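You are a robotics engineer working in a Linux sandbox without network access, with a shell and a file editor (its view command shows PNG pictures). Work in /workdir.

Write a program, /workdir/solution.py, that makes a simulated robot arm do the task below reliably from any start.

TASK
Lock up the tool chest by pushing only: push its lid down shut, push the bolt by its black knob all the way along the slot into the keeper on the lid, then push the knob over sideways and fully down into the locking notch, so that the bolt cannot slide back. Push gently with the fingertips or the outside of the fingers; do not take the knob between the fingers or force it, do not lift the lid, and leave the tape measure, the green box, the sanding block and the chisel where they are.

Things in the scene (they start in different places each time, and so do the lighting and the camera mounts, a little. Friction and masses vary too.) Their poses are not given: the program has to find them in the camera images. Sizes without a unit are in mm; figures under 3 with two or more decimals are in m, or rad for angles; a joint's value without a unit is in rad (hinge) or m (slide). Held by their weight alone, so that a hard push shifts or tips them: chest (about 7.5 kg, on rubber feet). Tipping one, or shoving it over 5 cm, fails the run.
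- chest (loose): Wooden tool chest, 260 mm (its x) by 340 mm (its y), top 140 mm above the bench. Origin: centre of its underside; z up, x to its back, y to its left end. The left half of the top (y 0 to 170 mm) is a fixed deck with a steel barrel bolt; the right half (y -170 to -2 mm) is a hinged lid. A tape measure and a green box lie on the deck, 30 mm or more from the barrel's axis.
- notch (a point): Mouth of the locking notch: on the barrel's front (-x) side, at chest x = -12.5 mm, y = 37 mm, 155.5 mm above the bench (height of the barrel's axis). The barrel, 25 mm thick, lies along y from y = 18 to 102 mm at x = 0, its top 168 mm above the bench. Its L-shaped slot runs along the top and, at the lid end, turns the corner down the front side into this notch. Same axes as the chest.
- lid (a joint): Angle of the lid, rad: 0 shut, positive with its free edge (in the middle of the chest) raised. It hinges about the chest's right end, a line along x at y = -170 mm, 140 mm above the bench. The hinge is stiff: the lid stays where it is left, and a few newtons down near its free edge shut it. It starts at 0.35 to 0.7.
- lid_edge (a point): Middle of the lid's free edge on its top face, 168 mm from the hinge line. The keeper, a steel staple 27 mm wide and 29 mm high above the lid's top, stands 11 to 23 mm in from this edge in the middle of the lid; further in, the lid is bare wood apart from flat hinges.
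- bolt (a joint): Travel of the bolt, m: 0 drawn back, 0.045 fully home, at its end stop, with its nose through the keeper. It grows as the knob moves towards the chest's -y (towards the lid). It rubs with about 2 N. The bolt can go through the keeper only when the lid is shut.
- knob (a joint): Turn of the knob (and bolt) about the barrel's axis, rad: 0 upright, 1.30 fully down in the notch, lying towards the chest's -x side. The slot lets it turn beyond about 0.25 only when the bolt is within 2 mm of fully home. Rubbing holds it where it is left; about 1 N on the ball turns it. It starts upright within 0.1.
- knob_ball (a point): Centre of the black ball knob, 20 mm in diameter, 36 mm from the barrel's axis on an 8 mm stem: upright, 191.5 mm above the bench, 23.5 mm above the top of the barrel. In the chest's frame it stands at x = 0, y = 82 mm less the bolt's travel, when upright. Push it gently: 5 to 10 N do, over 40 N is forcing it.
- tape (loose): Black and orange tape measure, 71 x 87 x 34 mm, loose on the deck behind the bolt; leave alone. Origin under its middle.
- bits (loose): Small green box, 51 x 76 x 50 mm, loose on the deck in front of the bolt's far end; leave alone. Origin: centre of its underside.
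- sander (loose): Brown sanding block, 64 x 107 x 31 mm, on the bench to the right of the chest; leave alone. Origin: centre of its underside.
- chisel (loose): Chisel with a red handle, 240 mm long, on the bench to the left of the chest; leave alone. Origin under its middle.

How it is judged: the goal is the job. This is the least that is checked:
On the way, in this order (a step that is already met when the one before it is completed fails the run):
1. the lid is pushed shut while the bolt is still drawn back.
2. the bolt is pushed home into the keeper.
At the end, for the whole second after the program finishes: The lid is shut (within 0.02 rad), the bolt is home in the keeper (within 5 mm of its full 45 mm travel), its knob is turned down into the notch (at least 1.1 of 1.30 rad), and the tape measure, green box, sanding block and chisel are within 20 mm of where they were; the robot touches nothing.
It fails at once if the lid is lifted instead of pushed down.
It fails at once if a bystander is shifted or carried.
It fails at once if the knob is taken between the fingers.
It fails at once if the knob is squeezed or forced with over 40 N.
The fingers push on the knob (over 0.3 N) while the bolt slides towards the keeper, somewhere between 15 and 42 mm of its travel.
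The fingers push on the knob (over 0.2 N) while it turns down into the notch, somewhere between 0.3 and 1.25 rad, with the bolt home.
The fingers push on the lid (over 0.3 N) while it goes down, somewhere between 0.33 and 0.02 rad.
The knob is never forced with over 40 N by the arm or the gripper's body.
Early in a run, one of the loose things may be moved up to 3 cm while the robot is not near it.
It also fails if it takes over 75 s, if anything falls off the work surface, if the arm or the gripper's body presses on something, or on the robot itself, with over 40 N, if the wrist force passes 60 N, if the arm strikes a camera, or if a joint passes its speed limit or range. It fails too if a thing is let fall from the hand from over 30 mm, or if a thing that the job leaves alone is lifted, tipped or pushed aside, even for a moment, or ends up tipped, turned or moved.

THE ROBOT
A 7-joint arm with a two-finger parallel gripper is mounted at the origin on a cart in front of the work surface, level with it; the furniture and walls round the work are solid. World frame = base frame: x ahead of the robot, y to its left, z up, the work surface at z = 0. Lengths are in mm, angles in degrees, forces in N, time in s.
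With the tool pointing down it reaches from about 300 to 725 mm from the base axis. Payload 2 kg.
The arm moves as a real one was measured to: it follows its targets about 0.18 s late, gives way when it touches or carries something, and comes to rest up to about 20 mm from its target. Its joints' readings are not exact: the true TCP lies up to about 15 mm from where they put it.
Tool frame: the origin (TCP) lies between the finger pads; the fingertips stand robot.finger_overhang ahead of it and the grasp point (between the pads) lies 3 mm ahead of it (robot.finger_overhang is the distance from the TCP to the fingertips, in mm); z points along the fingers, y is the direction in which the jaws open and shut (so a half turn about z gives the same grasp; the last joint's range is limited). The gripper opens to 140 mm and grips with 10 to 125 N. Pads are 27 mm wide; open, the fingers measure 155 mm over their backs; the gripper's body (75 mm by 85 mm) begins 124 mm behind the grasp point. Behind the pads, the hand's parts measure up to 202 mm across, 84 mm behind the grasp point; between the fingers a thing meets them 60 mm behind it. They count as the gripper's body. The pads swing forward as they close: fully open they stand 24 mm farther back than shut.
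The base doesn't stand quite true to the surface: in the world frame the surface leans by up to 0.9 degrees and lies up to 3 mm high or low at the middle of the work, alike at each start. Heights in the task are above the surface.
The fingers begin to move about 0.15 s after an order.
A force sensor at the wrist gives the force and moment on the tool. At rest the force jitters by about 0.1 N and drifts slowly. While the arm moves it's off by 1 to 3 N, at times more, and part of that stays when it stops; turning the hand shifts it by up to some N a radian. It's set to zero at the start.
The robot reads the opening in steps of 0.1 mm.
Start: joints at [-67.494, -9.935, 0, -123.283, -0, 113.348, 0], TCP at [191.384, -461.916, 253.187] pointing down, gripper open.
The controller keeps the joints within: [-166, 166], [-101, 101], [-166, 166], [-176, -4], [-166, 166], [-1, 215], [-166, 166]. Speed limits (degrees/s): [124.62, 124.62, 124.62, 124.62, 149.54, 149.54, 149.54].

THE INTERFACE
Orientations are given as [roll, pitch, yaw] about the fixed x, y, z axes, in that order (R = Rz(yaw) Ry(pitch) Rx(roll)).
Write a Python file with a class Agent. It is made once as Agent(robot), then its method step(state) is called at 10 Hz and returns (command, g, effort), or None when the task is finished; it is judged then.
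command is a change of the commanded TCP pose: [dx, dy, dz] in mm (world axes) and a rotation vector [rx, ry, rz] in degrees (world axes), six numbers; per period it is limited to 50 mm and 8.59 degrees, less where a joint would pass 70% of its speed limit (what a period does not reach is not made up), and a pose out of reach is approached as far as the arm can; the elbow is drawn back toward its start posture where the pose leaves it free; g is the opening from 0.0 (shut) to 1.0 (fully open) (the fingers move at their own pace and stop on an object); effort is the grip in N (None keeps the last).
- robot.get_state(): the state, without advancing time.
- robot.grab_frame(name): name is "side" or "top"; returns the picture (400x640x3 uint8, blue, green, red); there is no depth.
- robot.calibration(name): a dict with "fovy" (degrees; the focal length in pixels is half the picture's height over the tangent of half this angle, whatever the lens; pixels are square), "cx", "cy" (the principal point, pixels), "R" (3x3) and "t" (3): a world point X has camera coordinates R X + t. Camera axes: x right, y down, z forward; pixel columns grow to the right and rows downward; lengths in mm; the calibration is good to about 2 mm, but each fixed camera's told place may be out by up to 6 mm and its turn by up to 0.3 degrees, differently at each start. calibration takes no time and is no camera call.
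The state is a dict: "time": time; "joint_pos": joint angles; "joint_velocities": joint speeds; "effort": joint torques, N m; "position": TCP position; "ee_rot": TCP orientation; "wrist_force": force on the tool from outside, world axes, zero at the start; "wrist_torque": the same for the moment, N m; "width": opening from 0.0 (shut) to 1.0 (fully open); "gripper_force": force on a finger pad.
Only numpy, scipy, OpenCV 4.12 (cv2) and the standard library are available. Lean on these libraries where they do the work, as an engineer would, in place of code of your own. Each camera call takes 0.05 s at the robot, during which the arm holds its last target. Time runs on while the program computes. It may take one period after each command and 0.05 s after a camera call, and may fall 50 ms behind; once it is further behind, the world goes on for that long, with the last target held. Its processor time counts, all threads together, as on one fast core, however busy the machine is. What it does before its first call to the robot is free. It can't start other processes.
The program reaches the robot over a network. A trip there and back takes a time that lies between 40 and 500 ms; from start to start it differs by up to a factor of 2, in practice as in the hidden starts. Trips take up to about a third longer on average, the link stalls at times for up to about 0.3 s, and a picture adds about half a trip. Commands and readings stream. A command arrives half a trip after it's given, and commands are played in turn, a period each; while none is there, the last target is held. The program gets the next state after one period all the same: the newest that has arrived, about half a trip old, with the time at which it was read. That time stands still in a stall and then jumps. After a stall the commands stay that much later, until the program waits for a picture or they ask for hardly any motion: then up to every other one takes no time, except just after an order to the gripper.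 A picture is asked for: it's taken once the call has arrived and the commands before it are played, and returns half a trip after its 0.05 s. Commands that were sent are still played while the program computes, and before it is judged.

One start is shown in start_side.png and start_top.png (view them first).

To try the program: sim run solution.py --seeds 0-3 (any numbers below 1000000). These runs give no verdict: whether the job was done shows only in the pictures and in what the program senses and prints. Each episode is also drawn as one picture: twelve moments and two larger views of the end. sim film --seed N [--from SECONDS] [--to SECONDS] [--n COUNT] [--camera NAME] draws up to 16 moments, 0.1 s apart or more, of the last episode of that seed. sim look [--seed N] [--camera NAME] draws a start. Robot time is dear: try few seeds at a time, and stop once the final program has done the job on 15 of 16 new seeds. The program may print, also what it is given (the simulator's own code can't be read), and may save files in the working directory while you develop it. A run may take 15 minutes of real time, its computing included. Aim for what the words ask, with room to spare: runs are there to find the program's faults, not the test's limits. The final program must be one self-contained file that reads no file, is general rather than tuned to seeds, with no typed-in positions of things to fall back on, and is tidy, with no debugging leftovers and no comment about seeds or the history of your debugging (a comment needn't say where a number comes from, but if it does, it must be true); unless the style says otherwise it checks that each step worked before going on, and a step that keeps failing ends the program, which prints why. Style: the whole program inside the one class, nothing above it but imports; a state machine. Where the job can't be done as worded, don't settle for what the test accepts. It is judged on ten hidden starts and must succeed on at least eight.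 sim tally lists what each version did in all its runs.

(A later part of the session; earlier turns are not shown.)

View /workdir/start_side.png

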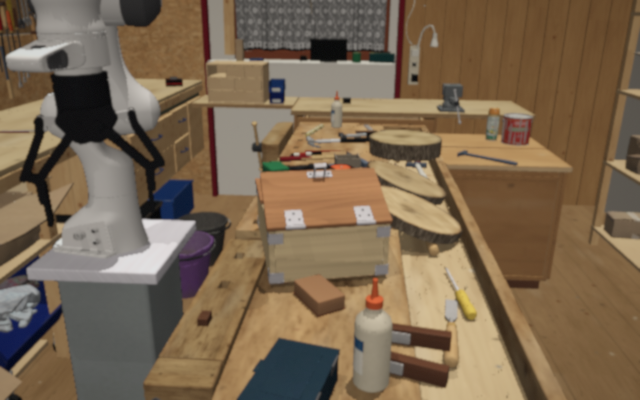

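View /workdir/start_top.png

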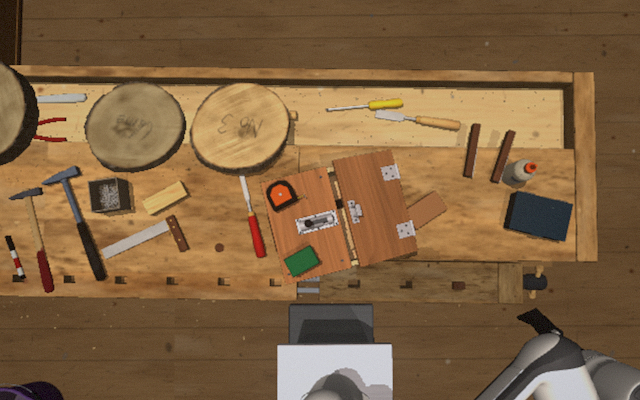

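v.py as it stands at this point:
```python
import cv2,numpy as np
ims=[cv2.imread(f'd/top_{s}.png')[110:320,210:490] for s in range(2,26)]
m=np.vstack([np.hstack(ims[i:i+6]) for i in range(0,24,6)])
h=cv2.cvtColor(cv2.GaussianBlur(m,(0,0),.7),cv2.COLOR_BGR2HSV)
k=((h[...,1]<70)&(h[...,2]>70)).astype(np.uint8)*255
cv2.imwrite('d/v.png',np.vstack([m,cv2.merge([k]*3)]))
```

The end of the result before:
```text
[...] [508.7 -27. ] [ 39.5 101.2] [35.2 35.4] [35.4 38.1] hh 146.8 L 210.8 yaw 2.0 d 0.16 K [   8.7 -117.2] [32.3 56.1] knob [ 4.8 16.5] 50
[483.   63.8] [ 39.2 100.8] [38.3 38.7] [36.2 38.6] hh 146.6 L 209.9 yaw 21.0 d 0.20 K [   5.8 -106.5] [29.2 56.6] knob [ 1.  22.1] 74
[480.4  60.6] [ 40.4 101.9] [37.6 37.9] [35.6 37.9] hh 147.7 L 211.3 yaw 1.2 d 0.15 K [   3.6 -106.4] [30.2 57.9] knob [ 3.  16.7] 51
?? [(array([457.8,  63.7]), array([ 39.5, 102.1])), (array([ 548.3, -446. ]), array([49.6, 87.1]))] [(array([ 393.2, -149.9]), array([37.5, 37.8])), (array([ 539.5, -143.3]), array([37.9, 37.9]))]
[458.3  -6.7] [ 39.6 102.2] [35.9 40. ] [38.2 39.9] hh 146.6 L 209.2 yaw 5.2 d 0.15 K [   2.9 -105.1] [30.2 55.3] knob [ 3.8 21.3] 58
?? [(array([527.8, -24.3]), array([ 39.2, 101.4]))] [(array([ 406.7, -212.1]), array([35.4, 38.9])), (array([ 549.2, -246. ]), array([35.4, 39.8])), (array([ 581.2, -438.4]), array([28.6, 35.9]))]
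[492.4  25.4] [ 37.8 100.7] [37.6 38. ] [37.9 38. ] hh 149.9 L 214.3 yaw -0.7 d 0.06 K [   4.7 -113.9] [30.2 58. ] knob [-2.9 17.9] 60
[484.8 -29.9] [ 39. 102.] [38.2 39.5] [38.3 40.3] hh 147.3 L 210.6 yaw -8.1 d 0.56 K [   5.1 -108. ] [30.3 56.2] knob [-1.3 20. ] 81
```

```bash
cd /workdir; cat > probe2.py <<'E'
import numpy as np, cv2, pickle, time
from scipy.spatial.transform import Rotation as Ro
class Agent:
    def __init__(s, robot): s.r=robot; s.g=s.run(); s.log=[]; s.ims=[]
    def mv(s,p,yaw,T,hold):
        p0=s.p.copy(); R1=Ro.from_euler('xyz',[180,0,yaw],degrees=True); rv=(R1*s.R.inv()).as_rotvec(degrees=True); n=int(T*10); s.R=R1
        for i in range(n):
            s.p=s.p+(p-p0)/n; yield np.r_[(p-p0)/n,rv/n]
        for i in range(int(hold*10)): yield np.zeros(6)
    def pic(s): s.ims+= [s.r.grab_frame('top'),s.r.grab_frame('side')]
    def run(s):
        s.p=s.st['position'].copy(); s.R=Ro.from_euler('xyz',s.st['ee_rot'],degrees=True)
        A=np.array
        yield from s.mv(A([380,-330,350.]),-30,1.5,0)
        b=A([570,45,330.])
        yield from s.mv(b,21,2.5,1.5); s.pic()
        for d in ([0,40,0],[0,0,0],[-40,0,0],[0,0,0],[0,0,20],[0,0,-20]):
            yield from s.mv(b+d,21,2,.8)
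        f0=s.st['wrist_force'][2]
        while s.st['wrist_force'][2]-f0<14 and s.p[2]>120:
            s.p=s.p+[0,0,-2.5]; yield A([0,0,-2.5,0,0,0])
        yield from s.mv(s.p,21,.5,.5); s.pic()
        yield from s.mv(s.p+[0,0,70],21,3,.5)
        yield from s.mv(s.p,111,1.5,1.5); s.pic()
    def step(s, st):
        s.st=st
        c=next(s.g,None); s.log.append(np.r_[st['time'],s.p,st['position'],st['ee_rot'],st['wrist_force'],st['joint_pos']])
        if c is None:
            pickle.dump((np.array(s.log),s.ims),open('/workdir/d/c.pkl','wb')); return None
        return c,0.0,20
E
sim run probe2.py --seeds 0; python3 -c "import matplotlib; print(matplotlib.__version__)"
cat > v.py <<'E'
import pickle,numpy as np,cv2
np.set_printoptions(precision=1,suppress=True,linewidth=200,threshold=99999)
L,I=pickle.load(open('d/c.pkl','rb'))
L[:,7]=L[:,7]%360-180
for i in list(range(10))+list(range(10,len(L),3)): print(i,'%.2f'%L[i,0],L[i,1:4],L[i,4:7]-L[i,1:4],L[i,7:10],L[i,10:13])
cv2.imwrite('d/v.png',cv2.resize(np.vstack([np.hstack(I[i:i+2]) for i in(0,2,4)]),None,fx=1.4,fy=1.4))
E
python3 v.py
```

View /workdir/d/v.png

```text
seed 0: ran (39.87 s)
  peaks (forces smoothed over 0.04 s; joint_speed as a share of its limit): {'wrist_N': 22.05, 'joint_speed': 0.4}
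seed 0 drawn, picture: /workdir/pics/film_3_0.png
1 run
0 0.00 [ 204.  -453.2  258. ] [-12.6  -8.8  -6.6] [ -0.    0.2 -67.5] [0. 0. 0.]
1 0.04 [ 216.5 -444.4  264.6] [-25.1 -17.6 -13.1] [  0.    0.2 -67.5] [ 0.3 -0.3  0. ]
2 0.14 [ 229.1 -435.6  271.1] [-37.7 -26.4 -19.7] [ -0.    0.2 -67.5] [0.2 0.1 0. ]
3 0.23 [ 241.7 -426.8  277.7] [-49.4 -34.8 -26.3] [ -0.    0.2 -67.3] [-1.5 -0.8 -0.3]
4 0.33 [ 254.3 -418.   284.3] [-55.3 -40.9 -32.4] [ -0.1   0.1 -66.1] [-1.8 -0.5 -0.7]
5 0.43 [ 266.8 -409.2  290.8] [-55.  -44.6 -36.2] [ -0.2  -0.1 -64. ] [-1.2 -0.8 -0.5]
6 0.54 [ 279.4 -400.4  297.4] [-52.3 -45.1 -37.3] [ -0.4  -0.3 -61.6] [-1.  -0.  -1.4]
7 0.64 [ 292.  -391.6  304. ] [-52.5 -45.5 -37.3] [ -0.5  -0.4 -59.3] [-1.3  0.7 -0.1]
8 0.73 [ 304.6 -382.8  310.6] [-54.3 -46.4 -37.3] [ -0.7  -0.4 -57.1] [-2.  -0.2 -0.4]
9 0.84 [ 317.1 -374.   317.1] [-53.8 -45.7 -35.9] [ -0.7  -0.5 -54.4] [-1.9 -0.4 -0.3]
10 0.94 [ 329.7 -365.2  323.7] [-54.  -45.5 -35.4] [ -0.7  -0.6 -51.9] [-2.5 -0.8 -0.6]
13 1.24 [ 367.4 -338.8  343.4] [-53.8 -44.7 -35.4] [ -0.8  -0.6 -44.5] [-3.5  0.2 -0.5]
16 1.54 [ 395.2 -300.   348.4] [-45.6 -54.9 -18.6] [ -0.9  -0.9 -37. ] [-4.1  0.  -0.5]
19 1.83 [ 418. -255.  346.] [-35.  -69.7   0.6] [ -1.   -1.2 -30.1] [-4.8 -0.9  0.2]
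22 2.14 [ 440.8 -210.   343.6] [-27.8 -72.1   2. ] [ -0.8  -0.8 -23.6] [-5.7 -0.7 -0.2]
25 2.44 [ 463.6 -165.   341.2] [-24.3 -72.4   2.8] [ -0.6  -0.6 -17.5] [-6.  -1.2 -0.7]
28 2.74 [ 486.4 -120.   338.8] [-25.7 -70.6   3.2] [ -0.6  -0.3 -11.3] [-6.4 -1.7 -1. ]
31 3.04 [509.2 -75.  336.4] [-31.6 -68.2   4.5] [-0.7 -0.2 -5.3] [-7.2 -2.7  0.5]
34 3.33 [532. -30. 334.] [-41.1 -67.1   1.7] [-0.6  0.4  0.6] [-7.6 -3.6 -0.6]
37 3.64 [554.8  15.  331.6] [-43.  -63.8   1.5] [0.  0.4 6.8] [-8.5 -4.2 -0.9]
40 3.94 [570.  45. 330.] [-36.1 -47.4   0.8] [ 0.6  0.3 12.8] [-8.6 -4.4 -0.8]
43 4.24 [570.  45. 330.] [-13.2  -4.3  -2. ] [ 0.5  0.  18.7] [-8.  -4.7  0.6]
46 4.53 [570.  45. 330.] [-4.8  4.5 -4.2] [ 0.6 -0.  20. ] [-8.5 -5.2 -0.4]
49 4.84 [570.  45. 330.] [-3.6  1.8 -3. ] [ 0.6 -0.2 19.9] [-8.7 -5.3  0. ]
52 5.14 [570.  45. 330.] [-3.7  2.4 -3.1] [ 0.5 -0.1 20. ] [-8.7 -5.4 -0.3]
55 5.44 [570.  47. 330.] [-3.7  0.2 -3.2] [ 0.5 -0.1 20. ] [-8.9 -5.4  0.1]
58 6.23 [570.  53. 330.] [-3.6 -5.5 -3.2] [ 0.5 -0.1 20. ] [-8.7 -5.8  0. ]
61 6.53 [570.  59. 330.] [-3.9 -6.6 -3. ] [ 0.5 -0.1 20.5] [-8.8 -5.9  0.1]
64 6.83 [570.  65. 330.] [-4.3 -6.9 -2.7] [ 0.5 -0.2 21.1] [-8.8 -5.7 -0. ]
67 7.13 [570.  71. 330.] [-4.4 -7.6 -2.6] [ 0.4 -0.2 21.6] [-8.9 -5.7  0.1]
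70 7.43 [570.  77. 330.] [-4.3 -8.  -2.7] [ 0.5 -0.2 21.9] [-8.5 -5.9 -0.1]
73 7.72 [570.  83. 330.] [-4.2 -8.  -2.7] [ 0.5 -0.2 22. ] [-8.7 -5.8 -0.2]
76 8.03 [570.  85. 330.] [-4.1 -3.8 -2.7] [ 0.5 -0.2 22. ] [-8.7 -6.1 -0.1]
79 8.33 [570.  85. 330.] [-3.9  0.6 -2.8] [ 0.5 -0.3 22. ] [-8.5 -6.2 -0. ]
82 8.63 [570.  85. 330.] [-3.7 -0.1 -2.8] [ 0.4 -0.3 21.9] [-8.5 -6.  -0.3]
85 8.93 [570.  79. 330.] [-3.7  5.9 -2.8] [ 0.4 -0.3 21.9] [-8.9 -5.8 -0.1]
88 9.23 [570.  73. 330.] [-3.2  8.8 -2.8] [ 0.4 -0.3 21.6] [-8.7 -5.6 -0.1]
91 9.53 [570.  67. 330.] [-2.4  8.8 -2.8] [ 0.4 -0.2 21. ] [-8.2 -5.7 -0.4]
94 9.83 [570.  61. 330.] [-1.7  9.8 -2.8] [ 0.4 -0.2 20.5] [-8.5 -5.6  0.1]
97 10.13 [570.  55. 330.] [-1.1 10.3 -2.8] [ 0.4 -0.2 20.1] [-8.2 -5.3 -0.3]
100 10.43 [570.  49. 330.] [-0.4 10.5 -2.8] [ 0.3 -0.2 20. ] [-8.4 -5.5 -0.2]
103 10.73 [570.  45. 330.] [ 0.1  8.8 -2.8] [ 0.3 -0.2 20. ] [-8.5 -5.5 -0.2]
106 11.03 [570.  45. 330.] [ 0.6  3.3 -2.8] [ 0.3 -0.2 20. ] [-8.5 -5.7 -0.1]
109 11.33 [570.  45. 330.] [ 0.7  2.3 -2.9] [ 0.3 -0.2 20. ] [-8.7 -5.4 -0.3]
112 11.63 [566.  45. 330.] [ 4.7  2.3 -2.9] [ 0.3 -0.2 20. ] [-8.8 -5.6 -0. ]
115 11.93 [560.  45. 330.] [10.7  2.3 -2.8] [ 0.3 -0.2 20. ] [-8.6 -5.4 -0.2]
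118 12.23 [554.  45. 330.] [16.7  2.4 -2.8] [ 0.3 -0.2 20. ] [-8.5 -5.3 -0.2]
121 12.53 [548.  45. 330.] [19.3  2.7 -2.2] [ 0.3 -0.2 20.1] [-8.3 -5.   0. ]
124 12.83 [542.  45. 330.] [18.4  2.5 -1.6] [ 0.3 -0.1 20.1] [-8.4 -5.5  0.2]
127 13.13 [536.  45. 330.] [17.5  2.3 -1.4] [ 0.3  0.1 20.2] [-8.5 -5.5  0.3]
130 13.43 [530.  45. 330.] [16.9  2.1 -1.3] [ 0.3  0.2 20.2] [-8.5 -5.3  0.2]
133 13.72 [530.  45. 330.] [10.1  1.9 -1.1] [ 0.4  0.4 20.2] [-8.8 -5.6 -0.1]
136 14.03 [530.  45. 330.] [ 5.7  1.8 -0.7] [ 0.4  0.4 20.3] [-8.7 -5.2  0.2]
139 14.33 [532.  45. 330.] [ 3.3  1.6 -1.1] [ 0.4  0.5 20.3] [-8.5 -5.4  0. ]
142 14.63 [538.  45. 330.] [-2.7  1.7 -1.1] [ 0.4  0.5 20.3] [-8.6 -5.7  0.1]
145 14.93 [544.  45. 330.] [-8.7  1.2 -1.1] [ 0.4  0.5 20.2] [-8.5 -5.5 -0. ]
148 15.23 [550.  45. 330.] [-14.6   0.7  -1.2] [ 0.4  0.5 20.2] [-8.4 -5.9  0.1]
151 15.53 [556.  45. 330.] [-17.9   0.6  -1.9] [ 0.4  0.5 20.1] [-8.9 -5.7 -0.1]
154 15.83 [562.  45. 330.] [-17.    0.7  -2.3] [ 0.4  0.4 20.1] [-8.6 -5.3  0.1]
157 16.12 [568.  45. 330.] [-16.3   0.9  -2.5] [ 0.4  0.2 20. ] [-8.4 -5.4 -0.3]
160 16.40 [570.  45. 330.] [-12.    1.1  -2.6] [ 0.3  0.1 20. ] [-9.1 -5.8 -0.1]
163 16.73 [570.  45. 330.] [-5.3  1.3 -2.9] [ 0.3 -0.  20. ] [-8.6 -5.2  0.1]
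166 17.03 [570.  45. 330.] [-4.3  1.4 -2.9] [ 0.3 -0.1 20. ] [-8.6 -5.6  0. ]
169 17.33 [570.  45. 333.] [-4.2  1.4 -5.8] [ 0.3 -0.1 20. ] [-8.7 -5.5 -0.1]
172 17.63 [570.  45. 336.] [-3.3  1.4 -7.5] [ 0.3 -0.2 20. ] [-8.7 -5.3 -0.6]
175 17.93 [570.  45. 339.] [-1.4  1.6 -7.6] [ 0.2 -0.6 20. ] [-8.5 -5.3  0.1]
178 18.23 [570.  45. 342.] [ 0.4  1.7 -7.8] [ 0.1 -0.9 20. ] [-8.7 -5.9 -0.3]
181 18.53 [570.  45. 345.] [ 1.6  1.9 -8. ] [ 0.  -1.1 20. ] [-8.5 -5.6  0.1]
184 18.83 [570.  45. 348.] [ 1.6  1.9 -7.9] [ 0.  -1.1 20. ] [-8.7 -5.2 -0.2]
187 19.13 [570.  45. 350.] [ 1.5  1.8 -6.8] [ 0.  -1.1 20. ] [-8.3 -5.6 -0.2]
190 19.43 [570.  45. 350.] [ 1.4  1.9 -3.8] [ 0.  -1.2 20. ] [-8.6 -5.3 -0.2]
193 19.73 [570.  45. 350.] [ 1.6  1.9 -3.2] [ 0.  -1.2 20. ] [-8.3 -5.4  0. ]
196 20.03 [570.  45. 346.] [1.6 1.9 0.5] [ 0.  -1.1 20. ] [-8.3 -5.5 -0.2]
199 20.33 [570.  45. 340.] [1.7 1.9 6. ] [ 0.  -1.1 20. ] [-8.4 -5.4  0. ]
202 20.62 [570.  45. 334.] [1.7 1.9 8.2] [ 0.1 -0.7 20. ] [-8.3 -5.3 -0.2]
205 20.93 [570.  45. 328.] [1.8 1.9 9.9] [ 0.3 -0.3 20. ] [-8.6 -5.6 -0.2]
208 21.23 [570.  45. 322.] [-0.4  1.7 10.8] [ 0.4  0.2 20. ] [-8.  -5.5  0.3]
211 21.52 [570.  45. 316.] [-2.4  1.5 11.4] [ 0.5  0.6 20. ] [-8.6 -5.   0.1]
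214 21.83 [570.  45. 310.] [-2.4  1.5 11.1] [ 0.5  0.6 20. ] [-8.2 -5.1  0.3]
217 22.13 [570.  45. 310.] [-2.4  1.5  5.1] [ 0.5  0.7 20. ] [-8.5 -5.5  0.2]
220 22.43 [570.  45. 310.] [-2.7  1.5  1.9] [ 0.5  0.7 20. ] [-8.3 -5.2  0.4]
223 22.73 [570.   45.  307.5] [-2.7  1.5  4.4] [ 0.5  0.7 20. ] [-8.6 -5.   0.2]
226 23.03 [570.  45. 300.] [-2.6  1.5 11.8] [ 0.5  0.7 20. ] [-8.7 -5.3  0.5]
229 23.33 [570.   45.  292.5] [-2.3  1.5 13.6] [ 0.5  0.6 20. ] [-8.5 -5.2  0.3]
232 23.63 [570.  45. 285.] [-2.3  1.5 13.1] [ 0.5  0.7 20. ] [-8.4 -5.6  0.1]
235 23.93 [570.   45.  277.5] [-2.3  1.5 13.2] [ 0.5  0.7 20. ] [-8.3 -5.4 -0. ]
238 24.06 [570.  45. 270.] [-2.3  1.5 17.6] [ 0.5  0.7 20. ] [-8.6 -5.4 -0.2]
241 24.53 [570.   45.  262.5] [-2.6  1.4 16.4] [ 0.5  0.7 20. ] [-8.6 -5.6  0.6]
244 24.83 [570.  45. 255.] [-2.4  1.4 18.2] [ 0.5  0.6 20. ] [-8.6 -5.2  0.2]
247 25.13 [570.   45.  247.5] [-2.3  1.4 17.6] [ 0.5  0.7 20. ] [-8.5 -5.4  0. ]
250 25.43 [570.  45. 240.] [-2.3  1.4 17.7] [ 0.5  0.7 20. ] [-8.4 -5.3  0.4]
253 25.73 [570.   45.  232.5] [-2.3  1.4 17.7] [ 0.5  0.7 20. ] [-8.8 -5.4  0.8]
256 26.03 [570.  45. 225.] [-2.3  1.4 17.6] [ 0.5  0.7 20. ] [-8.4 -5.5  0.6]
259 26.33 [570.   45.  217.5] [-2.3  1.4 17.6] [ 0.5  0.7 20. ] [-8.4 -5.6  0.2]
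262 26.63 [570.  45. 210.] [-2.3  1.4 17.6] [ 0.5  0.7 20. ] [-8.6 -5.2 -0.1]
265 26.92 [570.   45.  202.5] [-2.3  1.4 18. ] [ 0.5  0.7 20. ] [-8.5 -5.3  0. ]
268 27.23 [570.  45. 195.] [-2.3  1.4 17.6] [ 0.5  0.7 20. ] [-8.5 -5.2 -0.1]
271 27.53 [570.   45.  187.5] [-2.3  1.4 17.5] [ 0.5  0.7 20. ] [-8.4 -5.3  0.5]
274 27.83 [570.  45. 180.] [-2.2  1.5 17.5] [ 0.5  0.7 20. ] [-8.9 -5.1  0.1]
277 28.12 [570.   45.  172.5] [-2.2  1.5 17.7] [ 0.5  0.7 20. ] [-8.3 -5.   0.1]
280 28.42 [570.  45. 165.] [-2.2  1.5 17.9] [ 0.5  0.7 20. ] [-8.9 -5.3  0.6]
283 28.73 [570.   45.  157.5] [-2.2  1.5 17.7] [ 0.5  0.7 20. ] [-8.6 -5.2  0.4]
286 29.02 [570.  45. 150.] [-2.2  1.5 17.7] [ 0.6  0.7 20. ] [-8.4 -4.9  0.4]
289 29.33 [570.   45.  142.5] [-2.   1.4 18.3] [ 0.5  0.6 20. ] [-11.2  -5.4   4.4]
292 29.63 [570.  45. 135.] [-2.1  1.5 25.6] [ 0.5  0.6 20. ] [-11.1  -5.8   8. ]
295 29.93 [570.   45.  127.5] [-2.1  1.4 33. ] [ 0.5  0.6 20. ] [-12.7  -5.8  13.5]
298 30.15 [570.   45.  127.5] [-2.1  1.4 32.9] [ 0.5  0.6 20. ] [-14.1  -6.1  17.3]
301 30.53 [570.   45.  127.5] [-2.2  1.4 32.7] [ 0.5  0.4 20. ] [-14.8  -5.9  21.4]
304 30.83 [570.   45.  127.5] [-2.2  1.4 32.7] [ 0.5  0.4 20. ] [-14.7  -5.8  21.2]
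307 31.61 [570.   45.  132.2] [-2.2  1.4 28.1] [ 0.5  0.4 20. ] [-14.7  -5.5  21.3]
310 31.82 [570.   45.  139.2] [-2.2  1.4 21.1] [ 0.5  0.4 20. ] [-14.4  -5.8  20. ]
313 32.21 [570.   45.  146.2] [-2.2  1.4 14.2] [ 0.5  0.4 20. ] [-13.8  -5.8  17.1]
316 32.51 [570.   45.  153.2] [-2.2  1.4  7.3] [ 0.5  0.4 20. ] [-13.1  -5.6  13.5]
319 32.81 [570.   45.  160.2] [-2.1  1.5  0.4] [ 0.5  0.4 20. ] [-12.5  -5.5  10. ]
322 33.10 [570.   45.  167.2] [-2.1  1.5 -6.4] [ 0.5  0.3 20. ] [-12.1  -5.6   7.1]
325 33.41 [570.   45.  174.2] [ -2.    1.5 -13.3] [ 0.5  0.3 20. ] [-11.4  -5.6   3.4]
328 33.71 [570.   45.  181.2] [ -1.1   1.6 -19.4] [ 0.4  0.2 20. ] [-8.5 -5.4  0.1]
331 34.01 [570.   45.  188.2] [  3.1   2.  -20.9] [ 0.3 -0.4 20. ] [-8.4 -5.6  0.1]
334 34.31 [570.   45.  195.2] [  5.5   2.2 -21.2] [ 0.1 -0.9 20. ] [-8.6 -5.3 -0.3]
337 34.61 [570.   45.  197.5] [  5.5   2.2 -16.4] [ 0.1 -0.9 20. ] [-8.7 -5.5 -0.2]
340 34.91 [570.   45.  197.5] [ 5.6  2.3 -9.4] [ 0.1 -0.9 20. ] [-8.5 -5.3  0. ]
343 35.21 [570.   45.  197.5] [ 5.7  2.3 -7.6] [ 0.1 -1.  20. ] [-8.5 -5.2 -0.4]
346 35.51 [570.   45.  197.5] [ 5.6  2.3 -7.7] [-0.1 -0.9 29.6] [-8.7 -6.9  0.1]
349 35.81 [570.   45.  197.5] [ 5.1  2.2 -7.8] [-0.3 -0.8 47.2] [-7.9 -8.2 -0.5]
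352 36.11 [570.   45.  197.5] [ 4.4  2.2 -8. ] [-0.4 -0.6 65.1] [ -7.7 -11.   -0.2]
355 36.41 [570.   45.  197.5] [ 3.7  2.  -8.1] [-0.4 -0.4 83.1] [ -6.3 -12.   -1. ]
358 36.71 [570.   45.  197.5] [ 3.   1.7 -8.1] [ -0.4  -0.3 101.1] [ -4.2 -14.   -0.6]
361 37.01 [570.   45.  197.5] [ 2.6  1.7 -8.1] [ -0.4  -0.3 109.5] [ -2.7 -14.   -0.4]
364 37.31 [570.   45.  197.5] [ 2.6  1.8 -8.1] [ -0.4  -0.3 109.9] [ -2.7 -14.3  -0.3]
367 37.61 [570.   45.  197.5] [ 2.5  1.8 -8.1] [ -0.4  -0.3 110. ] [ -3.  -14.4  -0.3]
370 37.91 [570.   45.  197.5] [ 2.5  1.8 -8.1] [ -0.4  -0.3 110. ] [ -2.9 -14.5  -0.3]
Traceback (most recent call last):
  File "<string>", line 1, in <module>
    import matplotlib; print(matplotlib.__version__)
    ^^^^^^^^^^^^^^^^^
ModuleNotFoundError: No module named 'matplotlib'
```

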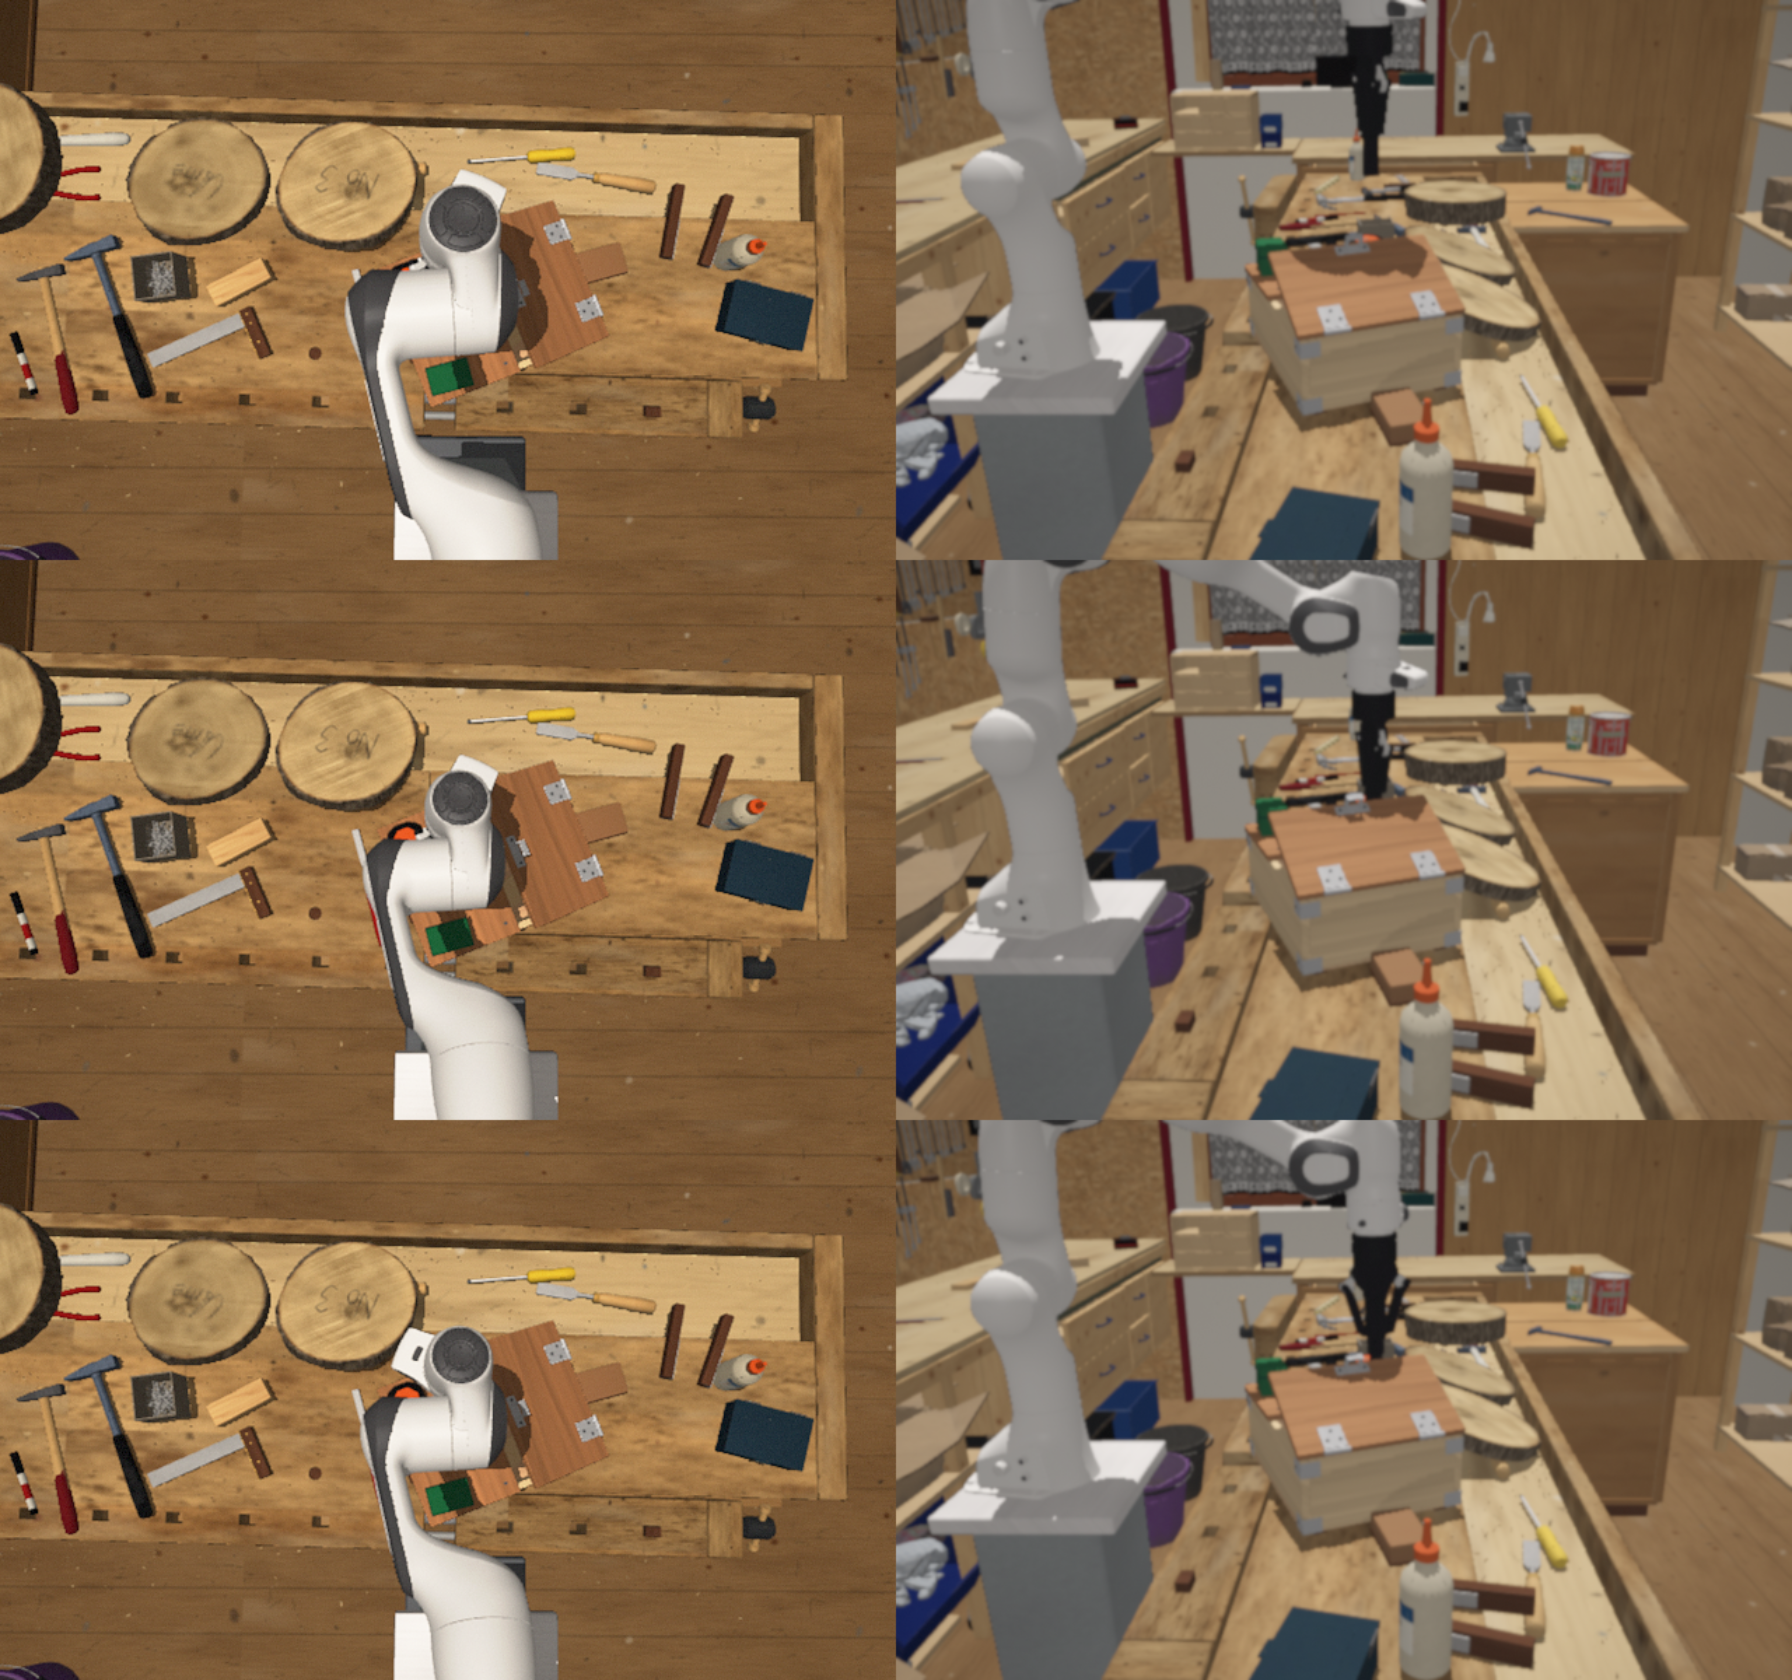

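```bash
cd /workdir; cat > solution.py <<'E'
from collections import Counter, deque
from itertools import permutations

import cv2
import numpy as np
from scipy.spatial.transform import Rotation


class Agent:
    """Locks the tool chest by pushing with the shut fingers.

    The top camera finds the chest by its steel fittings. Camera and arm may
    disagree by more than the knob's width, so the chest's place is then refined
    by touch: its height on the shut lid, its x and y on the keeper.

    Each state is a generator that yields one command per period and returns
    None if it worked, or else the reason why not. Points are those of the
    fingertips, in mm in the chest's frame, unless they are said to be in the world.
    """

    # state: (next state if it worked, next state if it failed)
    TRANSITIONS = {
        "survey": ("approach", "survey"),
        "approach": ("shut_lid", "survey"),
        "shut_lid": ("touch_keeper_face", "survey"),
        "touch_keeper_face": ("touch_keeper_side", "touch_keeper_face"),
        "touch_keeper_side": ("slide_bolt", "touch_keeper_face"),
        "slide_bolt": ("tip_knob", "slide_bolt"),
        "tip_knob": ("seat_knob", "slide_bolt"),
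        "seat_knob": ("inspect", "tip_knob"),
        "inspect": ("done", "tip_knob"),
        "give_up": ("done", "done"),
    }
    MAX_TRIES = 3
    DEADLINE = 70.0  # s

    # The chest.
    TOP_Z = 140.0
    HINGE_LINE_Y = -170.0
    FITTINGS = np.array([[0.0, 60.0], [-75.0, -154.0], [75.0, -154.0]])  # bolt plate, hinges
    FITTINGS_Z = 143.0
    KEEPER_FACE_Y = -25.0
    KEEPER_MID_Y = -19.0
    KEEPER_SIDE_X = 13.5
    BARREL_Z = 155.5
    KNOB_BACK_Y = 82.0
    KNOB_HOME_Y = 37.0
    KNOB_ARM = 36.0
    KNOB_RADIUS = 10.0
    KNOB_DOWN = 1.30  # rad

    # The shut fingers and their motion.
    HALF_WIDTH = 13.5
    HALF_THICKNESS = 7.5
    GRIP = 20.0  # N
    ABOVE_OPEN_LID = 300.0
    ABOVE_KNOB = 225.0
    PLACE_ERROR = 30.0  # how far the chest may be from where it is seen
    TURN_SPEED = 80.0  # degrees/s
    TRIM_GAIN = 0.17
    TRIM_LIMIT = 25.0
    PERIOD = 0.1  # s

    def __init__(self, robot):
        self.robot = robot
        self.cameras = {name: robot.calibration(name) for name in ("top", "side")}
        self.origin = np.zeros(3)  # the chest's frame in the world
        self.axes = np.eye(3)
        self.chest_yaw = 0.0
        self.end_patch = None  # the chest's hinged end in the side picture

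        state = robot.get_state()
        self.time = state["time"]
        self.tip = self.fingertips(state)  # in the world, like the next five
        self.velocity = np.zeros(3)
        self.force = np.zeros(3)
        self.target = self.tip.copy()
        self.commanded = self.tip.copy()
        self.trim = np.zeros(3)
        self.trail = deque([self.target] * 8, maxlen=8)  # the latest targets
        self.fresh = True
        self.hand_yaw = state["ee_rot"][2]
        self.commanded_rotation = Rotation.from_euler("xyz", state["ee_rot"], degrees=True)

        self.failures = Counter()
        self.enter("survey")

    # ------------------------------------------------------------ state machine

    def step(self, state):
        self.sense(state)
        if self.time > self.DEADLINE and self.state not in ("give_up", "done"):
            print(f"Giving up: out of time in {self.state}.")
            self.enter("give_up")
        while self.state != "done":
            try:
                return next(self.activity), 0.0, self.GRIP
            except StopIteration as end:
                self.leave(end.value)
        return None

    def enter(self, name):
        self.state = name
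        self.activity = None if name == "done" else getattr(self, name)()

    def leave(self, fault):
        worked, failed = self.TRANSITIONS[self.state]
        if fault is None:
            self.enter(worked)
            return
        self.failures[self.state] += 1
        if self.failures[self.state] < self.MAX_TRIES:
            print(f"{self.state}: {fault}; going back to {failed}.")
            self.enter(failed)
        else:
            print(f"Giving up: {self.state} keeps failing: {fault}.")
            self.enter("give_up")

    # ------------------------------------------------------------------- states

    def survey(self):
        """Find the chest, with the arm out of the top camera's way."""
        if self.end_patch is not None:
            yield from self.stand_aside(self.ABOVE_OPEN_LID)
        pose = self.find_chest(self.robot.grab_frame("top"))
        if pose is None:
            return "the chest's bolt plate and hinges are not in the top picture"
        self.origin, self.axes = pose
        self.chest_yaw = np.degrees(np.arctan2(self.axes[1, 0], self.axes[0, 0]))
        self.end_patch = self.cut_end_patch(self.robot.grab_frame("side"))
        return None

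    def approach(self):
        """Hover over the bare wood beside the keeper."""
        here = self.to_chest(self.target)
        hover = np.array([65.0, -78.0, self.ABOVE_OPEN_LID])
        climbed = np.r_[(0.8 * here + 0.2 * hover)[:2], self.ABOVE_OPEN_LID]
        yield from self.move([climbed, hover], speed=220, turn=0, tolerance=8)
        return self.check_chest_still()

    def shut_lid(self):
        """Follow the lid's arc down to its stop, which also gives the height of the top."""
        arc = [(65, -78, 255), (65, -78, 225), (65, -52, 168), (65, -50, 90)]
        stop = yield from self.push(arc, speeds=[70, 35, 35, 20][:1] + [35, 35, 20], limit=13)
        if stop is None:
            return "the fingers met no stop"
        yield from self.move([stop + (0, 0, 16)], tolerance=7)
        if abs(stop[2] - self.TOP_Z) > 20:
            return f"the fingers stopped {stop[2] - self.TOP_Z:+.0f} mm from the shut lid's height"
        self.refine_origin(2, stop[2] - self.TOP_Z)
        return self.check_chest_still()

    def touch_keeper_face(self):
        """Touch the keeper from the hinge side, which presses the lid shut, to find y."""
        x = (0, 22, -22)[self.failures[self.state]]
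        y, z = self.KEEPER_FACE_Y - self.HALF_THICKNESS, self.TOP_Z + 15
        start = (x, y - self.PLACE_ERROR, z)
        yield from self.move([(self.to_chest(self.target)[0], start[1], z), start])
        stop = yield from self.push([(x, y + self.PLACE_ERROR, z)], speeds=[15], limit=3.5)
        if stop is None:
            return "the keeper was not felt"
        self.refine_origin(1, stop[1] - y)
        return None

    def touch_keeper_side(self):
        """Go round the keeper and touch its side to find x."""
        x, y, z = self.KEEPER_SIDE_X + self.HALF_WIDTH, self.KEEPER_MID_Y, self.TOP_Z + 15
        outside, behind = x + self.PLACE_ERROR, y - 28
        yield from self.move([(self.to_chest(self.target)[0], behind, z), (outside, behind, z)],
                             tolerance=8)
        yield from self.move([(outside, y, z)])
        stop = yield from self.push([(x - self.PLACE_ERROR - 15, y, z)], speeds=[20], limit=3.5)
        if stop is None:
            return "the keeper was not felt"
        self.refine_origin(0, stop[0] - x)
        # Rising while still against the keeper would lift the lid.
        yield from self.move([(x + 20, y, z)], tolerance=10)
        return None

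    def slide_bolt(self):
        """Push the knob along the slot with the back of a finger, up to the end stop."""
        reach = self.KNOB_RADIUS + self.HALF_THICKNESS
        home, z = self.KNOB_HOME_Y + reach, self.ball(0)[2] - 11
        if not (yield from self.lower_to((0, self.KNOB_BACK_Y + reach + 13, z), turn=0)):
            return "something is in the way behind the knob"
        stop = yield from self.push([(0, home + 6, z), (0, home - 25, z)], speeds=[25, 9],
                                    limit=7 + 4 * self.failures[self.state])
        yield from self.move([self.to_chest(self.tip) + (0, 12, 0)], tolerance=7)
        if stop is None:
            return "the bolt's end stop was not felt"
        if abs(stop[1] - home) > 5:
            return f"the bolt stopped {stop[1] - home:+.0f} mm from home"
        return None

    def tip_knob(self):
        """Push the knob over towards the front until the ball is under the fingertips."""
        y, z = self.KNOB_HOME_Y, self.ball(0)[2] - 8
        if not (yield from self.lower_to((38, y, z), turn=-np.copysign(90, self.chest_yaw))):
            return "something is in the way beside the knob"
        # The stroke leans towards the lid, so that rubbing keeps the bolt home.
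        end = (-27, y - 3, z)
        stop = yield from self.push([end], speeds=[22], limit=7)
        if stop is not None and stop[0] > -10:
            yield from self.move([stop + (20, 0, 0)], tolerance=10)
            return "the knob will not turn into the notch"
        yield from self.move([end], speed=20, tolerance=3)
        return None

    def seat_knob(self):
        """Press the ball along its arc to the notch's bottom; its height tells its turn."""
        end = self.to_chest(self.target) + (-12, 0, -32)
        stop = yield from self.push([end], speeds=[12], limit=6)
        if stop is None:
            return "the knob was not felt under the fingertips"
        gap = stop[2] - self.KNOB_RADIUS - self.ball(self.KNOB_DOWN)[2]
        if abs(gap) > 4:
            return f"the fingers stopped {gap:+.0f} mm from the height of the locked knob"
        return None

    def inspect(self):
        """Withdraw, and see that the ball lies in front of the notch."""
        yield from self.stand_aside(self.ABOVE_KNOB + 20)
        picture = self.robot.grab_frame("top")
        pose = self.find_chest(picture)
        if pose is None:
            return "the chest's bolt plate and hinges are not in the top picture"
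        if not self.knob_looks_locked(picture, *pose):
            return "the knob is not seen at the notch"
        print("The chest is locked.")
        return None

    def give_up(self):
        """Stop pressing and lift the hand clear."""
        self.relax()
        yield from self.move([self.overhead(self.ABOVE_OPEN_LID)], speed=150, tolerance=20)

    # ------------------------------------------------------------------- motion

    def sense(self, state):
        tip, elapsed = self.fingertips(state), state["time"] - self.time
        self.fresh = elapsed > 0
        if self.fresh:
            self.velocity = (tip - self.tip) / elapsed
        self.time, self.tip, self.force = state["time"], tip, np.array(state["wrist_force"])

    def fingertips(self, state):
        hand = Rotation.from_euler("xyz", state["ee_rot"], degrees=True)
        return state["position"] + hand.apply([0, 0, self.robot.finger_overhang])

    def command(self, pushing=None):
        """One period's command towards the target, trimmed for the joints' friction.

        The error is taken to the trail of recent targets, so that mere lateness is
        not trimmed; nor is the direction of a push.
        """
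        self.trail.append(self.target)
        trail = np.array(self.trail)
        errors = np.linspace(trail[:-1], trail[1:], 20).reshape(-1, 3) - self.tip
        error = errors[np.argmin(np.linalg.norm(errors, axis=1))]
        if pushing is not None:
            error -= pushing * (error @ pushing)
        if self.fresh:
            self.trim += self.TRIM_GAIN * np.clip(error, -8, 8)
            self.trim = np.clip(self.trim, -self.TRIM_LIMIT, self.TRIM_LIMIT)
        position = self.target + self.trim
        rotation = Rotation.from_euler("xyz", [180, 0, self.hand_yaw], degrees=True)
        change = np.r_[position - self.commanded,
                       (rotation * self.commanded_rotation.inv()).as_rotvec(degrees=True)]
        self.commanded, self.commanded_rotation = position, rotation
        return change

    def leg(self, point, speed):
        """World targets, one per period, from the present target straight to a point."""
        goal = self.to_world(point)
        count = int(np.linalg.norm(goal - self.target) / (speed * self.PERIOD)) + 1
        return np.linspace(self.target, goal, count + 1)[1:]

    def move(self, points, speed=90, turn=None, tolerance=4):
        """Go through free space and let the arm arrive; turn is the hand's yaw on the chest."""
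        yaw = self.hand_yaw if turn is None else self.chest_yaw + turn
        most = self.TURN_SPEED * self.PERIOD
        for point in points:
            for target in self.leg(point, speed):
                self.target = target
                self.hand_yaw += np.clip(yaw - self.hand_yaw, -most, most)
                yield self.command()
        while not np.isclose(self.hand_yaw, yaw):
            self.hand_yaw += np.clip(yaw - self.hand_yaw, -most, most)
            yield self.command()
        # Turning the hand shifts the force reading, so a turn is left time to end.
        earliest, latest = self.time + (0 if turn is None else 0.6), self.time + 2.0
        while self.time < latest and (self.time < earliest
                                      or np.linalg.norm(self.target - self.tip) > tolerance):
            yield self.command()

    def push(self, points, speeds, limit):
        """Go through points until held up with over limit N; returns where, or None."""
        unloaded = self.force
        legs = list(zip(points, speeds))
        for number, (point, speed) in enumerate(legs, 1):
            targets = list(self.leg(point, speed))
            direction = targets[-1] - self.target
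            direction /= np.linalg.norm(direction)
            if number == len(legs):
                targets += targets[-1:] * 5  # the arm arrives late
            for target in targets:
                while not self.fresh:
                    yield self.command(direction)
                resistance = (unloaded - self.force) @ direction
                halted = self.velocity @ direction < 0.25 * speed
                if resistance > (limit if halted else limit + 8):
                    self.relax()
                    return self.to_chest(self.tip)
                self.target = target
                yield self.command(direction)
        return None

    def relax(self):
        """Stop pressing, by taking the target back to where the fingertips are."""
        self.target = self.tip.copy()
        self.trail.extend([self.target] * self.trail.maxlen)

    def lower_to(self, point, turn):
        """Pass over the knob and come down at a point; returns whether the way was free."""
        yield from self.move([self.overhead(self.ABOVE_KNOB)], speed=130, tolerance=15)
        yield from self.move([(*point[:2], self.ABOVE_KNOB)], speed=130, turn=turn)
        if (yield from self.push([point], speeds=[40], limit=5)) is not None:
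            return False
        yield from self.move([point], tolerance=3)
        return True

    def stand_aside(self, height):
        """Rise and go beyond the chest's left end, where the arm does not hide the bolt."""
        yield from self.move([self.overhead(height)], speed=130, tolerance=20)
        yield from self.move([(0, 240, height)], speed=200, tolerance=15)

    # ----------------------------------------------------------------- geometry

    def to_world(self, points):
        return np.asarray(points, float) @ self.axes.T + self.origin

    def to_chest(self, points):
        return (points - self.origin) @ self.axes

    def refine_origin(self, axis, shift):
        self.origin = self.origin + shift * self.axes[:, axis]

    def overhead(self, height):
        return np.r_[self.to_chest(self.target)[:2], height]

    def ball(self, turn, y=KNOB_HOME_Y):
        """Centre of the knob's ball."""
        return np.array([-self.KNOB_ARM * np.sin(turn), y,
                         self.BARREL_Z + self.KNOB_ARM * np.cos(turn)])

    # ------------------------------------------------------------------- vision

    def pinhole(self, name):
        """A camera's rotation, translation, focal length and principal point."""
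        camera = self.cameras[name]
        focal = 200 / np.tan(np.radians(camera["fovy"]) / 2)
        return (np.asarray(camera["R"]), np.asarray(camera["t"]), focal,
                np.array([camera["cx"], camera["cy"]]))

    def project(self, name, world_points):
        rotation, translation, focal, centre = self.pinhole(name)
        seen = world_points @ rotation.T + translation
        return centre + focal * seen[:, :2] / seen[:, 2:]

    def back_project(self, name, pixels, height):
        """World x, y of pixels that show points at a known height."""
        rotation, translation, focal, centre = self.pinhole(name)
        eye = -translation @ rotation
        rays = np.c_[(pixels - centre) / focal, np.ones(len(pixels))] @ rotation
        return (eye + rays * (height - eye[2]) / rays[:, 2:])[:, :2]

    def find_fittings(self, hsv, saturation):
        """World x, y of the grey patches that have the size of the bolt plate or a hinge."""
        steel = cv2.inRange(hsv, (0, 0, 50), (180, saturation, 255))
        plates, hinges = [], []
        for contour in cv2.findContours(steel, cv2.RETR_EXTERNAL, cv2.CHAIN_APPROX_NONE)[0]:
            if cv2.contourArea(contour) < 50:
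                continue
            outline = self.back_project("top", contour[:, 0], self.FITTINGS_Z).astype(np.float32)
            width, length = sorted(cv2.minAreaRect(outline)[1])
            moments = cv2.moments(cv2.convexHull(outline))
            centre = np.array([moments["m10"], moments["m01"]]) / moments["m00"]
            if 30 < width < 62 and 92 < length < 145:
                plates.append(centre)
            elif 28 < width and length < 52:
                hinges.append(centre)
        return plates, hinges

    def find_chest(self, picture):
        """The chest's origin and axes that best fit its fittings in a top picture, or None."""
        hsv = cv2.cvtColor(cv2.GaussianBlur(picture, (0, 0), 0.7), cv2.COLOR_BGR2HSV)
        model = self.FITTINGS @ [1, 1j]  # points of the plane as complex numbers
        best, least_misfit = None, 7.0
        for saturation in (50, 65, 80):
            plates, hinges = self.find_fittings(hsv, saturation)
            for plate in plates:
                for pair in permutations(hinges, 2):
                    seen = np.array([plate, *pair]) @ [1, 1j]
                    yaw = np.angle(np.vdot(model - model.mean(), seen - seen.mean()))
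                    origins = seen - model * np.exp(1j * yaw)
                    misfit = np.abs(origins - origins.mean()).max()
                    if misfit < least_misfit:
                        best, least_misfit = (origins.mean(), yaw), misfit
        if best is None:
            return None
        origin, yaw = best
        return np.array([origin.real, origin.imag, 0]), Rotation.from_euler("z", yaw).as_matrix()

    def knob_looks_locked(self, picture, origin, axes):
        """Whether, of all places where the ball can be, the darkest is beside the barrel."""
        places = np.array(
            [self.ball(0, y) for y in np.linspace(self.KNOB_BACK_Y, self.KNOB_HOME_Y, 20)]
            + [self.ball(turn) for turn in np.linspace(0, self.KNOB_DOWN, 20)])
        brightness = cv2.GaussianBlur(picture.max(axis=2).astype(np.float32), (0, 0), 2)
        samples = [cv2.getRectSubPix(brightness, (1, 1), tuple(pixel)).item()
                   for pixel in self.project("top", places @ axes.T + origin)]
        darkest = places[np.argmin(samples)]
        return darkest[0] < self.ball(self.KNOB_DOWN)[0] + 8

    @staticmethod
    def blueness(picture):
        """The share of blue in each pixel, which shadows hardly change."""
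        smooth = cv2.GaussianBlur(picture.astype(np.float32), (0, 0), 1) + 1
        return smooth[..., 0] / smooth.sum(axis=2)

    def cut_end_patch(self, picture):
        """The upper part of the chest's hinged end in a side picture, and its corner pixel."""
        corners = [(x, self.HINGE_LINE_Y, z) for x in (-130, 130) for z in (90, self.TOP_Z)]
        pixels = self.project("side", self.to_world(corners)).astype(np.float32)
        left, top, width, height = cv2.boundingRect(pixels)
        return self.blueness(picture)[top:top + height, left:left + width], np.array([left, top])

    def check_chest_still(self):
        """A fault if the side camera sees that the chest has moved since the survey."""
        patch, corner = self.end_patch
        picture = self.blueness(self.robot.grab_frame("side"))
        match = cv2.minMaxLoc(cv2.matchTemplate(picture, patch, cv2.TM_CCOEFF_NORMED))[3]
        return "the chest has been moved" if np.abs(match - corner).max() > 1 else None
E
sed -i 's/speeds=\[70, 35, 35, 20\]\[:1\] + \[35, 35, 20\]/speeds=[70, 35, 35, 20]/' solution.py
cat > wrap.txt <<'E'

import pickle
Base=Agent
class Rb:
    def __init__(s,r): s.r=r; s.ims=[]
    def __getattr__(s,n): return getattr(s.r,n)
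    def grab_frame(s,n):
        i=s.r.grab_frame(n); s.ims.append((n,i)); return i
class Agent(Base):
    def __init__(s,r):
        np.set_printoptions(precision=1,suppress=True); s.log=[]; super().__init__(Rb(r))
    def leave(s,f):
        print('%.1f end %s'%(s.time,s.state),f or '',s.origin if s.state in('survey','touch_keeper_side') else '', '%.1f'%s.chest_yaw if s.state=='survey' else ''); super().leave(f)
    def push(s,*a,**k):
        f=s.force; r=yield from super().push(*a,**k)
        print('     stop' if r is not None else '     free',s.to_chest(s.tip),(s.force-f)@s.axes); return r
    def step(s,st):
        c=super().step(st); s.log.append((s.state,s.time,s.target,s.tip,s.force,s.trim.copy()))
        if c is None:
            s.robot.grab_frame('side'); n='r%d'%abs(s.cameras['top']['t'][0]*1000); print(n)
            pickle.dump(dict(log=s.log,ims=s.robot.ims,cal=s.cameras,o=s.origin,ax=s.axes),open('/workdir/d/%s.pkl'%n,'wb'))
        return c
E
cat > t.py <<'E'
import pickle,glob,cv2,numpy as np,time
from solution import Agent
D=pickle.load(open(sorted(glob.glob('d/p*.pkl'))[0],'rb'))
a=Agent.__new__(Agent);a.cameras=D['cal']
for s in range(2,26):
    t=time.time();p=a.find_chest(cv2.imread(f'd/top_{s}.png'));print(s,p and (p[0].round(),np.degrees(np.arcsin(p[1][1,0])).round(1)),round(time.time()-t,3))
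E
python3 t.py; cat solution.py wrap.txt > dev.py; sim run dev.py --seeds 0
```

```text
2 (array([489., -43.,   0.]), np.float64(-17.9)) 0.016
3 (array([478., -60.,   0.]), np.float64(3.7)) 0.013
4 (array([470.,   3.,   0.]), np.float64(21.6)) 0.012
5 (array([498.,  71.,   0.]), np.float64(18.1)) 0.011
6 (array([500., -28.,   0.]), np.float64(-7.8)) 0.011
7 (array([481.,  18.,   0.]), np.float64(19.1)) 0.011
8 (array([478.,  98.,   0.]), np.float64(13.8)) 0.011
9 (array([510., -59.,   0.]), np.float64(11.3)) 0.012
10 (array([498., -17.,   0.]), np.float64(5.4)) 0.012
11 (array([463.,   9.,   0.]), np.float64(12.5)) 0.011
12 (array([473.,  92.,   0.]), np.float64(14.5)) 0.011
13 (array([510.,  73.,   0.]), np.float64(17.3)) 0.011
14 (array([494., -34.,   0.]), np.float64(17.1)) 0.011
15 (array([490.,  85.,   0.]), np.float64(16.3)) 0.011
16 (array([479., -32.,   0.]), np.float64(-4.7)) 0.013
17 (array([509.,   2.,   0.]), np.float64(-0.3)) 0.012
18 (array([511., -85.,   0.]), np.float64(2.0)) 0.013
19 (array([503.,  10.,   0.]), np.float64(20.9)) 0.011
20 (array([482.,   2.,   0.]), np.float64(1.4)) 0.012
21 (array([460.,   6.,   0.]), np.float64(2.4)) 0.011
22 (array([464., -63.,   0.]), np.float64(5.2)) 0.011
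23 (array([514., -81.,   0.]), np.float64(-13.6)) 0.012
24 (array([492., -35.,   0.]), np.float64(-0.7)) 0.011
25 (array([477., -87.,   0.]), np.float64(-8.0)) 0.012
seed 0: ran (72.4 s)
  peaks (forces smoothed over 0.04 s; joint_speed as a share of its limit): {'wrist_N': 15.51, 'joint_speed': 0.54}
  printed:
    0.0 end survey  [521.5 -25.2   0. ] 21.9
    3.9 end approach   
         stop [ 65.3 -50.6 138.1] [-1.5  2.3 13.5]
    11.2 end shut_lid   
         stop [  3.3 -38.4 156.3] [ 2.2 -3.8 -1.8]
    17.6 end touch_keeper_face   
         stop [ 22.2 -17.3 155.6] [ 3.9  0.5 -1.3]
    24.4 end touch_keeper_side  [519.3 -32.5  -1.9] 
         free [  3.8 111.6 180.5] [0.2 0.1 0.2]
         stop [  1.5  52.8 181.7] [0.5 7.2 0.9]
    37.2 end slide_bolt   
         free [ 37.6  37.3 188.2] [ 0.4 -0.2 -0.4]
         free [-15.2  35.2 184.5] [ 0.2  0.1 -0.2]
    46.8 end tip_knob   
         stop [-36.4  34.3 175.6] [-4.2  0.6  8.3]
    48.8 end seat_knob   
    51.3 end inspect the chest's bolt plate and hinges are not in the top picture  
    inspect: the chest's bolt plate and hinges are not in the top picture; going back to tip_knob.
         free [ 36.3  37.4 189.1] [0.1 0.1 0.4]
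         free [-20.8  34.8 183.9] [ 0.2 -0.3 -0.1]
    61.8 end tip_knob   
         stop [-30.7  34.1 175.7] [-1.   1.   6.8]
    63.7 end seat_knob   
    66.2 end inspect the chest's bolt plate and hinges are not in the top picture  
    inspect: the chest's bolt plate and hinges are not in the top picture; going back to tip_knob.
    Giving up: out of time in tip_knob.
    70.8 end give_up   
    r58529
seed 0 drawn, picture: /workdir/pics/film_4_0.png
1 run
```

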